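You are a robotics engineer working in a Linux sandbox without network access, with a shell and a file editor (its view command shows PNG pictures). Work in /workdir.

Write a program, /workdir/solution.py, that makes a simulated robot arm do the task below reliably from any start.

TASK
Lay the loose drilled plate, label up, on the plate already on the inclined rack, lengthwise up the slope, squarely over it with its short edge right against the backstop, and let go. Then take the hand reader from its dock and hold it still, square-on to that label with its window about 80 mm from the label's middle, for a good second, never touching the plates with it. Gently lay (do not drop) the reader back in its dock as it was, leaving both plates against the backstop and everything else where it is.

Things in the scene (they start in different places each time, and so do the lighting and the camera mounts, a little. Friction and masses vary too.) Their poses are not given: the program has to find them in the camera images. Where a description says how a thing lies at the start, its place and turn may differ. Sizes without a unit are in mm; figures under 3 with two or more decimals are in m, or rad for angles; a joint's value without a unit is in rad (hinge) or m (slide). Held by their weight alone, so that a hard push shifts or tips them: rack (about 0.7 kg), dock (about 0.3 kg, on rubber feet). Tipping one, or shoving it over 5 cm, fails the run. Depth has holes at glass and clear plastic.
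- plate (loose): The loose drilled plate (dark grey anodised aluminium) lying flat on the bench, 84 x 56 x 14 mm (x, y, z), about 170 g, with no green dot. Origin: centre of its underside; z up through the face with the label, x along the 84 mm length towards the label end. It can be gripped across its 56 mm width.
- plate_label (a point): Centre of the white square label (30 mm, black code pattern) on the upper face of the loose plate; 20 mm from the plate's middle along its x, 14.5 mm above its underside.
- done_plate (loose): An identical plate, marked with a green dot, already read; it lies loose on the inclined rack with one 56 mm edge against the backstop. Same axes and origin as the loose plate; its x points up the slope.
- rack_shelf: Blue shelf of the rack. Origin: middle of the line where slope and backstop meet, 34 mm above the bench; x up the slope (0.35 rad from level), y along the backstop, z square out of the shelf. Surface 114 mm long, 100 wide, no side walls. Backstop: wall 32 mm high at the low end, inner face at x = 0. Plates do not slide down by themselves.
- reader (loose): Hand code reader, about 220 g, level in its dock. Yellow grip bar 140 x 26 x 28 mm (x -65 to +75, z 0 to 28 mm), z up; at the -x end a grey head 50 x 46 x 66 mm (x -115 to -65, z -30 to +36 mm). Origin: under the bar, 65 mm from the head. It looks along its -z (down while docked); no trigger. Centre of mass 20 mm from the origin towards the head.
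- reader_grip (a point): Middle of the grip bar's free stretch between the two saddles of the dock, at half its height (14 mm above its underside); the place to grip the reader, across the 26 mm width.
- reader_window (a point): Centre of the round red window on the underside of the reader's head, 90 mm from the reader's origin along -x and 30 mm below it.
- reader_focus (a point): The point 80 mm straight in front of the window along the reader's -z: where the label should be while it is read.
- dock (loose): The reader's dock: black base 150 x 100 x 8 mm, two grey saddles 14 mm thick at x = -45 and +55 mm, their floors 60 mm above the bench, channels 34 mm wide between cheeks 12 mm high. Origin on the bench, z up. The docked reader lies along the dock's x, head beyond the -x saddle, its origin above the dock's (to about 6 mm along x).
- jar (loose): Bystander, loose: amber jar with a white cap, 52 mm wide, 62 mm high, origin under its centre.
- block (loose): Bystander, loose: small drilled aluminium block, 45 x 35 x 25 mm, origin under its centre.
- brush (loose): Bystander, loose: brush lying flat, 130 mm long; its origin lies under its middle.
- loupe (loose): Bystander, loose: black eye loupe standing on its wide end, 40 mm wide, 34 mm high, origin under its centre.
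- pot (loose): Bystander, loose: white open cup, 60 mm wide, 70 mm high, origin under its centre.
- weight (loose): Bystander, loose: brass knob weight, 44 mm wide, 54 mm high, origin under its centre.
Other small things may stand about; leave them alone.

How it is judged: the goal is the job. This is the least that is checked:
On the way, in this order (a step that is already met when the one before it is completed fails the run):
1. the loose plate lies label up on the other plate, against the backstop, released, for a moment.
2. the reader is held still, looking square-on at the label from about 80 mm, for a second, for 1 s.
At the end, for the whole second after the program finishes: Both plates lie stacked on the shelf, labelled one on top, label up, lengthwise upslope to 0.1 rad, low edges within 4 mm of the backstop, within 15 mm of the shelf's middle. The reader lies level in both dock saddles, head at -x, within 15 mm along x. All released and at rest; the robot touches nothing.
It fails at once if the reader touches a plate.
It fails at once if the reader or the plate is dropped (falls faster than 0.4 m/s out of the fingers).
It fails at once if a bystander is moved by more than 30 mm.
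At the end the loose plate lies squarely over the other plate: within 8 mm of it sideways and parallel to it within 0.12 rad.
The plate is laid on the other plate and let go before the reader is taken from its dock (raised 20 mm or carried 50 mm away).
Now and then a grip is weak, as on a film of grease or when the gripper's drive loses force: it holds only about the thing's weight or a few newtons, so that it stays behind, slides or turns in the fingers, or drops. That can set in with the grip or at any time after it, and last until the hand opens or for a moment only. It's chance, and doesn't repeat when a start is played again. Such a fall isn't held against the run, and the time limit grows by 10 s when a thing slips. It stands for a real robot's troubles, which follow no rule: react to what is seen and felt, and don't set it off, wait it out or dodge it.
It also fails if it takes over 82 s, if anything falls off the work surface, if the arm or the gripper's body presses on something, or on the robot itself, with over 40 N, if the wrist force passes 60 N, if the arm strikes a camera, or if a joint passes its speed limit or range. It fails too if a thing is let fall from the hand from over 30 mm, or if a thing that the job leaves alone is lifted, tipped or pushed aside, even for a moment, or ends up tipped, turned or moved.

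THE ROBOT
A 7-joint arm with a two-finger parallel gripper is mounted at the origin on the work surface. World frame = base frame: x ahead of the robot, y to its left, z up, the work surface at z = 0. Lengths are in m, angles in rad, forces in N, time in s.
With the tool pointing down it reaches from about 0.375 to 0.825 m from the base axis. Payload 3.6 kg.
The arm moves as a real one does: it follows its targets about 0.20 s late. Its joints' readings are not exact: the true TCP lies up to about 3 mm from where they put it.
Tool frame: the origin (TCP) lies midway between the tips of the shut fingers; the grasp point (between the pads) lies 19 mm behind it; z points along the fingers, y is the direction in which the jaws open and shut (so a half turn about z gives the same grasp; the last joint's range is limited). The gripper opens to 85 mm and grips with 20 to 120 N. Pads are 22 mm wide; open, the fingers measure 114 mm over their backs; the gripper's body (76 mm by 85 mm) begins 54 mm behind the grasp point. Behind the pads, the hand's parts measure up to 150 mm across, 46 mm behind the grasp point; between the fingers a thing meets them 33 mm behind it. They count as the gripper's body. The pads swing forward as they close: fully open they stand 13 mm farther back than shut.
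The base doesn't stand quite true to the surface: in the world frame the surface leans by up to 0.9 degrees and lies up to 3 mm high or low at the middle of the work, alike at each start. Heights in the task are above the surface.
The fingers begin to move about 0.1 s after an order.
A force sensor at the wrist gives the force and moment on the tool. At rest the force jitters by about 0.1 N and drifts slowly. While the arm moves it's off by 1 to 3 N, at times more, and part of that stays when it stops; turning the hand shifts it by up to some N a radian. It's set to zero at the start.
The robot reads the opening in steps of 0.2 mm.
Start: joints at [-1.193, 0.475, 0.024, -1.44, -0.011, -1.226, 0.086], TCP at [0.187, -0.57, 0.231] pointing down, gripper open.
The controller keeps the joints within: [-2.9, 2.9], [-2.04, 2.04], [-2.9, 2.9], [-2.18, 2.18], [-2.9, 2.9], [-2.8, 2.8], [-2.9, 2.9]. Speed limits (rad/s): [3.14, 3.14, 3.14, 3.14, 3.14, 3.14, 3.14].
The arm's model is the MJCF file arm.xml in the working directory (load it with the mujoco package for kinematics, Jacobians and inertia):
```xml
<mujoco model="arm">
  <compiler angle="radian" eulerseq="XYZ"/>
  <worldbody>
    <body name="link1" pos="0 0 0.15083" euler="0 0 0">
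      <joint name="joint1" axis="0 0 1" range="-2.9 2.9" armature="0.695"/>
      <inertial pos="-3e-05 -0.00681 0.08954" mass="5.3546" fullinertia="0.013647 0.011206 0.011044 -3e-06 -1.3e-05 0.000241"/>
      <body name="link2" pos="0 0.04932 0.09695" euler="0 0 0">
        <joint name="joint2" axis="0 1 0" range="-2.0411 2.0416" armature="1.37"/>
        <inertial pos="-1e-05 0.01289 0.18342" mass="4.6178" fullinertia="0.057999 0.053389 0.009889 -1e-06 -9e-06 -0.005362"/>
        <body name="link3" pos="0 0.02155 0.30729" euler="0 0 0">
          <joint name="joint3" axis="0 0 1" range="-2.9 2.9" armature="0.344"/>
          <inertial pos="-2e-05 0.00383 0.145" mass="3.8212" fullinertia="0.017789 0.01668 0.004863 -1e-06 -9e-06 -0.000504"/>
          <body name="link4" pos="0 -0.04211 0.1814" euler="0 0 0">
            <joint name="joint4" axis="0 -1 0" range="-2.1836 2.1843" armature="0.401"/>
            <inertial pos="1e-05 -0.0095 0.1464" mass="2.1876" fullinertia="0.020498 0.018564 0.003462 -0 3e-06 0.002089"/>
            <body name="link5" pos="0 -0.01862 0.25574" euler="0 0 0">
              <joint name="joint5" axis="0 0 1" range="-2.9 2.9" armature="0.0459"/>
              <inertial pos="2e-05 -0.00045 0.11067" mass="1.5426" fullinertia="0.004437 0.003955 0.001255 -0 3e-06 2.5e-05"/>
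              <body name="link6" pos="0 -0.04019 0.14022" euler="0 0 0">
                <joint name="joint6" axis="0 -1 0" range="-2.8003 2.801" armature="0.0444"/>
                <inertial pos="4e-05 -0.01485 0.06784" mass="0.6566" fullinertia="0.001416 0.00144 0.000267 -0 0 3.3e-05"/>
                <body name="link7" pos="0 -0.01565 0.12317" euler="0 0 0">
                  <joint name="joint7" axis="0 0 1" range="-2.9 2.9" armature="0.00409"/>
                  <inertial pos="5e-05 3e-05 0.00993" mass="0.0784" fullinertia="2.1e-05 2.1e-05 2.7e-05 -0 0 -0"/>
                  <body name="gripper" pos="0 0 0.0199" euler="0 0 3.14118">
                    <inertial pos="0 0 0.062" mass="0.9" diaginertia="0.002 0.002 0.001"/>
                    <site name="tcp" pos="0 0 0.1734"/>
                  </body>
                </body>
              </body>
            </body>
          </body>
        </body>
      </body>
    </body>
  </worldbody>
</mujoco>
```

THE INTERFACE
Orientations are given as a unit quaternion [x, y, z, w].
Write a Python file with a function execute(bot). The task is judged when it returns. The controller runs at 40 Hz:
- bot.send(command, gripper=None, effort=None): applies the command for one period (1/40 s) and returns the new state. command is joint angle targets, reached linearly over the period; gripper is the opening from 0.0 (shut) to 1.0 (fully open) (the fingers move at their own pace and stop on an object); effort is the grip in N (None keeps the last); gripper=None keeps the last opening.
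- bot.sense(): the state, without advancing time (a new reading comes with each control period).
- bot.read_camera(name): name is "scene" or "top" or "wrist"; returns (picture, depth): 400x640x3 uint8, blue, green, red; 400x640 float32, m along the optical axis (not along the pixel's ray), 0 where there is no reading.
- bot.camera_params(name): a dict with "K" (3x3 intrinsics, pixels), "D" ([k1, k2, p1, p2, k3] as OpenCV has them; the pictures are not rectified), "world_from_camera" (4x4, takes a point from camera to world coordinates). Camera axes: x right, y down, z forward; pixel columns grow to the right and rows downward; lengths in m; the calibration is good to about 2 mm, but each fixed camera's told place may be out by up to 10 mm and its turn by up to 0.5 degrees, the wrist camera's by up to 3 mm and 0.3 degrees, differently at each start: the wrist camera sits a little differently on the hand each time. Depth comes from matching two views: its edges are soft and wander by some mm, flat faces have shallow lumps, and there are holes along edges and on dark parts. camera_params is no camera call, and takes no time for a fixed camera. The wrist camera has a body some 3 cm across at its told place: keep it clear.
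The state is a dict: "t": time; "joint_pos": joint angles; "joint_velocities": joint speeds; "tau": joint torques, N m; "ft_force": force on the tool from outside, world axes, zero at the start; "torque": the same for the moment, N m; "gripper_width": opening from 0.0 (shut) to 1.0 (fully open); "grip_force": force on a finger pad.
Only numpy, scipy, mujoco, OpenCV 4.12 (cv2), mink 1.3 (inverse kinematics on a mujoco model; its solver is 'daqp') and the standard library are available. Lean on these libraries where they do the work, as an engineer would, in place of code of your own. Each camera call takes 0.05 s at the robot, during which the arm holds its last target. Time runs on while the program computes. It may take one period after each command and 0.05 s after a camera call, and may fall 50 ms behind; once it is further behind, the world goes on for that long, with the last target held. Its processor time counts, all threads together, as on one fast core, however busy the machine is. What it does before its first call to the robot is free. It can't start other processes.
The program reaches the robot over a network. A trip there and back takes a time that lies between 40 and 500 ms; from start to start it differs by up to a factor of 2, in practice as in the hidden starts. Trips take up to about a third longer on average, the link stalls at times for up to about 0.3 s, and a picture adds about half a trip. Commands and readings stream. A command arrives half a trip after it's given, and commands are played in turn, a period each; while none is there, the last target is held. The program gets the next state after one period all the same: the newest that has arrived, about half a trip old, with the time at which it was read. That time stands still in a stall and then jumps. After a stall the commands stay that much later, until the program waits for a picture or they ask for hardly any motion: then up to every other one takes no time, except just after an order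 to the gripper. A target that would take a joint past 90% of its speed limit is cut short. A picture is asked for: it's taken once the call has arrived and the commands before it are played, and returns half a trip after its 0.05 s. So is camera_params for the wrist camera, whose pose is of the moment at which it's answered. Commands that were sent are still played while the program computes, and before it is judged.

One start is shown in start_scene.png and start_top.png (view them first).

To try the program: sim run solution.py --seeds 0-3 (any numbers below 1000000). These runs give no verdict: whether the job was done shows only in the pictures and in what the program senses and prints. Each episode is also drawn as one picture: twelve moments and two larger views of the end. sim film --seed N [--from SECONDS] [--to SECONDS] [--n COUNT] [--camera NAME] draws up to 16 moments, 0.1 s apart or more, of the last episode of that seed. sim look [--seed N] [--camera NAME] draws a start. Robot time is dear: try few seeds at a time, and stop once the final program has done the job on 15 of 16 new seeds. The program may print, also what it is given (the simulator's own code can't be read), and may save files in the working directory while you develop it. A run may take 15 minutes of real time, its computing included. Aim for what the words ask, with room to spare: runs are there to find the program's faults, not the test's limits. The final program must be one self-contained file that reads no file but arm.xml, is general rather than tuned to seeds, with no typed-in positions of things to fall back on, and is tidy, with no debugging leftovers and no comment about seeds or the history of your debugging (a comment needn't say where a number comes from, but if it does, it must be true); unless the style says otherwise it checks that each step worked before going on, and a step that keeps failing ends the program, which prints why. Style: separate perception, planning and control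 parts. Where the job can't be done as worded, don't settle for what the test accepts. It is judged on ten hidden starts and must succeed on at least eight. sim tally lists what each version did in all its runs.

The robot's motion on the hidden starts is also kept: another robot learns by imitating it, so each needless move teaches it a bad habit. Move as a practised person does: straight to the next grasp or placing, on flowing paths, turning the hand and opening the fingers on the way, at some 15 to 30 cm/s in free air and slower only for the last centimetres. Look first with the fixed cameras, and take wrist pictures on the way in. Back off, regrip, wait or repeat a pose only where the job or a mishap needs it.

View /workdir/start_scene.png

View /workdir/start_top.png

```bash
cd /workdir; ls -la; sim --help; sim run --help; sim look --help; sim film --help; nproc; python -V
```

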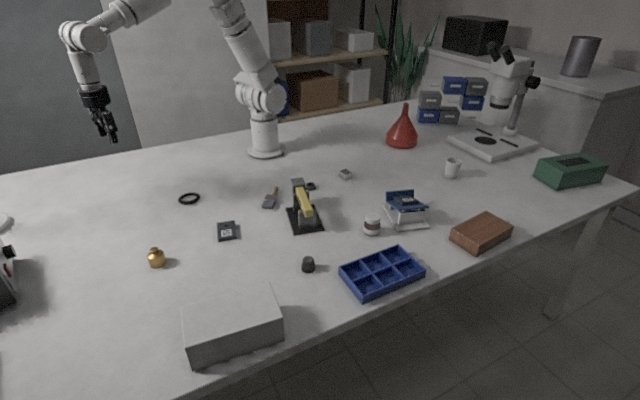

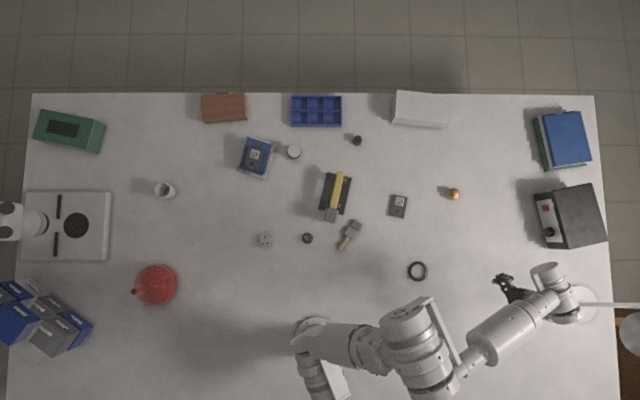

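```text
total 656
drwxr-xr-x  3 agent agent   4096 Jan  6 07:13 .
drwxr-xr-x 23 root  root    4096 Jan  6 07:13 ..
-rw-r--r--  1 agent agent   2422 Jan  1  1970 arm.xml
drwxr-xr-x  2 agent agent   4096 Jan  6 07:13 pics
-rw-r--r--  1 agent agent 342479 Jan  1  1970 start_scene.png
-rw-r--r--  1 agent agent 311108 Jan  1  1970 start_top.png
usage: sim [-h] {run,look,film,tally} ...

positional arguments:
  {run,look,film,tally}

options:
  -h, --help            show this help message and exit
usage: sim run [-h] [--seeds SEEDS] [--film] program

positional arguments:
  program

options:
  -h, --help     show this help message and exit
  --seeds SEEDS
  --film
usage: sim look [-h] [--seed SEED] [--camera CAMERA]

options:
  -h, --help       show this help message and exit
  --seed SEED
  --camera CAMERA
usage: sim film [-h] [--seed SEED] [--from START] [--to STOP] [--n N]
                [--camera CAMERA]

options:
  -h, --help       show this help message and exit
  --seed SEED
  --from START
  --to STOP
  --n N
  --camera CAMERA
4
Python 3.13.15
```

```bash
cd /workdir; for s in 0 1 2 3 4 5; do sim look --seed $s --camera top; done; sim look --seed 0 --camera wrist; ls pics; sim tally
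```

```text
picture: /workdir/pics/look_1.png
picture: /workdir/pics/look_2.png
picture: /workdir/pics/look_3.png
picture: /workdir/pics/look_4.png
picture: /workdir/pics/look_5.png
picture: /workdir/pics/look_6.png
picture: /workdir/pics/look_7.png
look_1.png
look_2.png
look_3.png
look_4.png
look_5.png
look_6.png
look_7.png
no runs yet
```

```bash
cd /workdir; python -c "
import cv2,numpy as np
im=[cv2.imread(f'pics/look_{i}.png') for i in range(1,8)]
print([i.shape for i in im])
cv2.imwrite('m.png',np.vstack([np.hstack(im[i:i+2]) for i in (0,2,4)]))"
```

View /workdir/m.png

View /workdir/pics/look_7.png

```text
[(400, 640, 3), (400, 640, 3), (400, 640, 3), (400, 640, 3), (400, 640, 3), (400, 640, 3), (400, 640, 3)]
```

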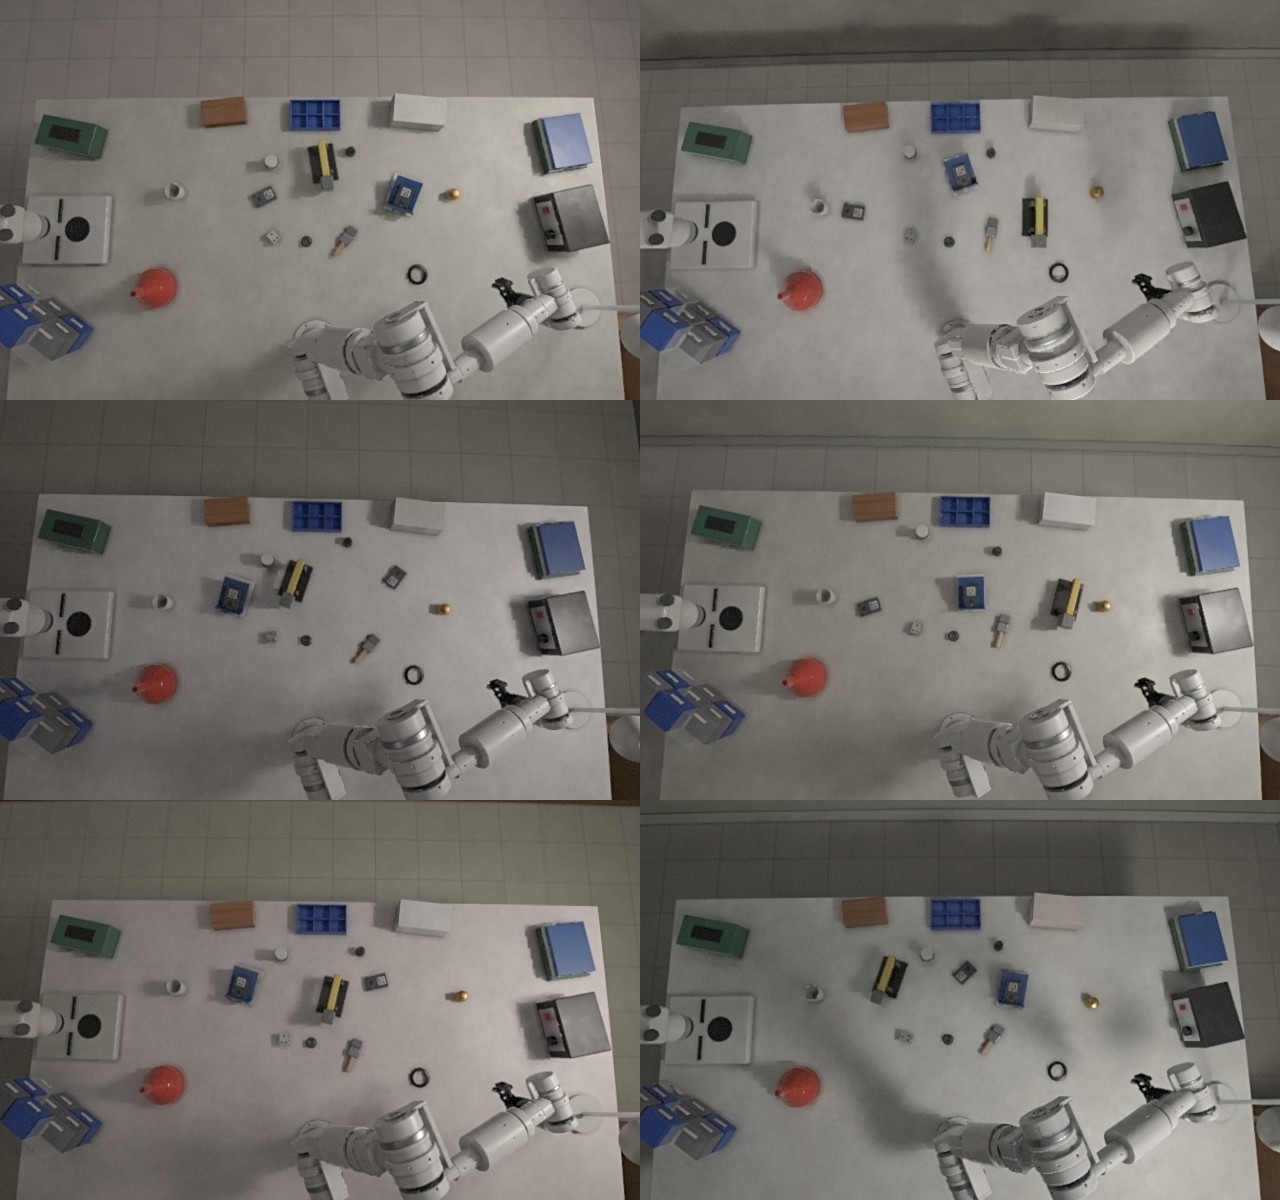

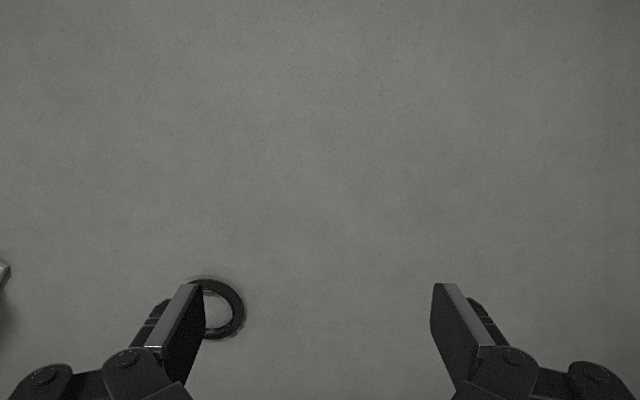

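```bash
cd /workdir; mkdir -p data; cat > probe0.py <<'E'
import numpy as np, pickle, time, os
def execute(bot):
    d={}
    s=bot.sense(); print(s)
    for c in ('top','scene','wrist'):
        im,dp=bot.read_camera(c); print(c,bot.sense()['t']); p=bot.camera_params(c); print(bot.sense()['t'])
        d[c]=(im,dp,p)
    d['s']=bot.sense()
    n=len([f for f in os.listdir('/workdir/data') if f.startswith('p0')])
    pickle.dump(d,open(f'/workdir/data/p0_{n}.pkl','wb'))
    if n==0:
        for c in ('top','scene','wrist'): print(d[c][2])
E
sim run probe0.py --seeds 0-5; ls data
```

```text
seed 0: ran (2.13 s)
  peaks (forces smoothed over 0.04 s; joint_speed as a share of its limit): {'wrist_N': 0.07, 'joint_speed': 0.0}
  printed:
    {'t': 0.0, 'joint_pos': array([-1.1970471 ,  0.47554968,  0.02646077, -1.44041838, -0.00813988,
           -1.22443003,  0.0843458 ]), 'joint_velocities': array([-0.00247741, -0.00170133, -0.00219749,  0.00048685,  0.00135547,
            0.00467577,  0.00075053]), 'tau': array([ 1.10329963e-03, -4.84765241e+01, -2.41109014e+00,  1.89790790e+01,
           -1.23352625e+00,  5.89076791e-02,  2.30771827e-02]), 'ft_force': array([0., 0., 0.]), 'torque': array([-0.00208505, -0.00134869, -0.00313625]), 'grip_force': 0.0, 'gripper_width': 1.0001405152224825}
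    top 0.1667
    0.1667
    scene 0.3833
    0.3833
    wrist 0.5917
    0.7667
seed 1: ran (2.0 s)
  peaks (forces smoothed over 0.04 s; joint_speed as a share of its limit): {'wrist_N': 0.07, 'joint_speed': 0.0}
  printed:
    {'t': 0.0, 'joint_pos': array([-1.19704391,  0.4755526 ,  0.02645632, -1.44042156, -0.00813897,
           -1.22442159,  0.08433949]), 'joint_velocities': array([-0.00203085, -0.00056724,  0.00362873,  0.00312866,  0.0017388 ,
            0.00235778,  0.00162542]), 'tau': array([ 4.47364568e-03, -4.84514456e+01, -2.39903395e+00,  1.90089322e+01,
           -1.21118657e+00,  6.85396091e-02,  2.26845197e-02]), 'ft_force': array([0., 0., 0.]), 'torque': array([ 0.00309488, -0.00708095,  0.00209497]), 'grip_force': 0.0, 'gripper_width': 1.0001405152224825}
    top 0.15
    0.15
    scene 0.3083
    0.3083
    wrist 0.5417
    0.6333
    {'K': array([[362.02338479,   0.        , 316.76241484],
           [  0.        , 362.02338479, 193.95877852],
           [  0.        ,   0.        ,   1.        ]]), 'D': array([-0.02797648,  0.        ,  0.        ,  0.        ,  0.        ]), 'world_from_camera': array([[-1.98724154e-02, -9.90127004e-01,  1.38757356e-01,
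             3.53646665e-01],
           [-9.99800321e-01,  1.99714039e-02, -6.79033768e-04,
             1.62120624e-02],
           [-2.09884954e-03, -1.38743143e-01, -9.90326176e-01,
             1.41570795e+00],
           [ 0.00000000e+00,  0.00000000e+00,  0.00000000e+00,
             1.00000000e+00]])}
    {'K': array([[360.74677802,   0.        , 319.78309774],
           [  0.        , 360.74677802, 195.88598117],
           [  0.        ,   0.        ,   1.        ]]), 'D': array([-0.01236747,  0.        ,  0.        ,  0.        ,  0.        ]), 'world_from_camera': array([[ 0.51277593,  0.46024663, -0.72473022,  1.41502612],
           [ 0.85851139, -0.27060065,  0.43558407, -0.50751016],
           [ 0.00436363, -0.84554617, -0.53388447,  0.67813369],
           [ 0.        ,  0.        ,  0.        ,  1.        ]])}
    {'K': array([[397.29795285,   0.        , 313.34238179],
           [  0.        , 397.29795285, 200.9706671 ],
           [  0.        ,   0.        ,   1.        ]]), 'D': array([-0.0329333,  0.       ,  0.       ,  0.       ,  0.       ]), 'world_from_camera': array([[-0.95048977, -0.29568773, -0.09559266,  0.21301744],
           [-0.31071873,  0.89954033,  0.30705222, -0.64913214],
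           [-0.00480212,  0.32155242, -0.9468796 ,  0.37347776],
           [ 0.        ,  0.        ,  0.        ,  1.        ]])}
seed 2: ran (2.01 s)
  peaks (forces smoothed over 0.04 s; joint_speed as a share of its limit): {'wrist_N': 0.07, 'joint_speed': 0.0}
  printed:
    {'t': 0.0, 'joint_pos': array([-1.19703962,  0.47555271,  0.02645837, -1.44041868, -0.00814245,
           -1.22441903,  0.08434162]), 'joint_velocities': array([ 0.00247999,  0.00065118,  0.00216166, -0.00173945,  0.00136182,
            0.00079961,  0.00068145]), 'tau': array([ 6.50872529e-04, -4.84744648e+01, -2.43651586e+00,  1.89788054e+01,
           -1.22665571e+00,  6.06097263e-02, -4.04926160e-03]), 'ft_force': array([0., 0., 0.]), 'torque': array([ 0.00077944,  0.00406637, -0.0022147 ]), 'grip_force': 0.0, 'gripper_width': 1.0001405152224825}
    top 0.225
    0.225
    scene 0.4083
    0.4083
    wrist 0.5917
    0.6667
seed 3: ran (1.84 s)
  peaks (forces smoothed over 0.04 s; joint_speed as a share of its limit): {'wrist_N': 0.07, 'joint_speed': 0.0}
  printed:
    {'t': 0.0, 'joint_pos': array([-1.19704271,  0.47555213,  0.02645518, -1.44041904, -0.00813468,
           -1.22442327,  0.08434262]), 'joint_velocities': array([ 0.00088597,  0.00125388, -0.00027105, -0.00102844, -0.00011767,
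           -0.00181828,  0.00028322]), 'tau': array([ 2.61121635e-02, -4.84637554e+01, -2.42342262e+00,  1.89559024e+01,
           -1.22730771e+00,  7.51659608e-02,  2.79185256e-02]), 'ft_force': array([0., 0., 0.]), 'torque': array([-0.00205978, -0.00286347, -0.00437874]), 'grip_force': 0.0, 'gripper_width': 1.0001405152224825}
    top 0.1167
    0.1167
    scene 0.275
    0.275
    wrist 0.4417
    0.5083
seed 4: ran (2.15 s)
  peaks (forces smoothed over 0.04 s; joint_speed as a share of its limit): {'wrist_N': 0.07, 'joint_speed': 0.0}
  printed:
    {'t': 0.0, 'joint_pos': array([-1.19704316,  0.47555273,  0.02645747, -1.44041649, -0.00813831,
           -1.22442349,  0.0843357 ]), 'joint_velocities': array([-0.00030657, -0.0017927 , -0.00107037,  0.00120706,  0.00105355,
           -0.00057192,  0.0002753 ]), 'tau': array([ 9.65075482e-03, -4.84947611e+01, -2.43258714e+00,  1.89834046e+01,
           -1.23871626e+00,  9.36251605e-02, -1.01245433e-02]), 'ft_force': array([0., 0., 0.]), 'torque': array([ 0.00813314, -0.00584156,  0.00873406]), 'grip_force': 0.0, 'gripper_width': 1.0001405152224825}
    top 0.1833
    0.1833
    scene 0.4583
    0.4583
    wrist 0.6667
    0.7917
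seed 5: ran (2.06 s)
  peaks (forces smoothed over 0.04 s; joint_speed as a share of its limit): {'wrist_N': 0.07, 'joint_speed': 0.0}
  printed:
    {'t': 0.0, 'joint_pos': array([-1.19704247,  0.47554935,  0.02645664, -1.44042391, -0.0081377 ,
           -1.2244275 ,  0.08433473]), 'joint_velocities': array([-0.00092147, -0.00314357,  0.00126022,  0.00043924,  0.0012284 ,
           -0.00381171, -0.00149524]), 'tau': array([ 2.01109658e-02, -4.85008522e+01, -2.40960223e+00,  1.89443588e+01,
           -1.24324175e+00,  5.43815028e-02,  3.33113702e-02]), 'ft_force': array([0., 0., 0.]), 'torque': array([-0.00068734,  0.0018398 ,  0.00294922]), 'grip_force': 0.0, 'gripper_width': 1.0001405152224825}
    top 0.1167
    0.1167
    scene 0.475
    0.475
    wrist 0.6417
    0.725
6 run
p0_0.pkl
p0_1.pkl
p0_2.pkl
p0_3.pkl
p0_4.pkl
p0_5.pkl
```

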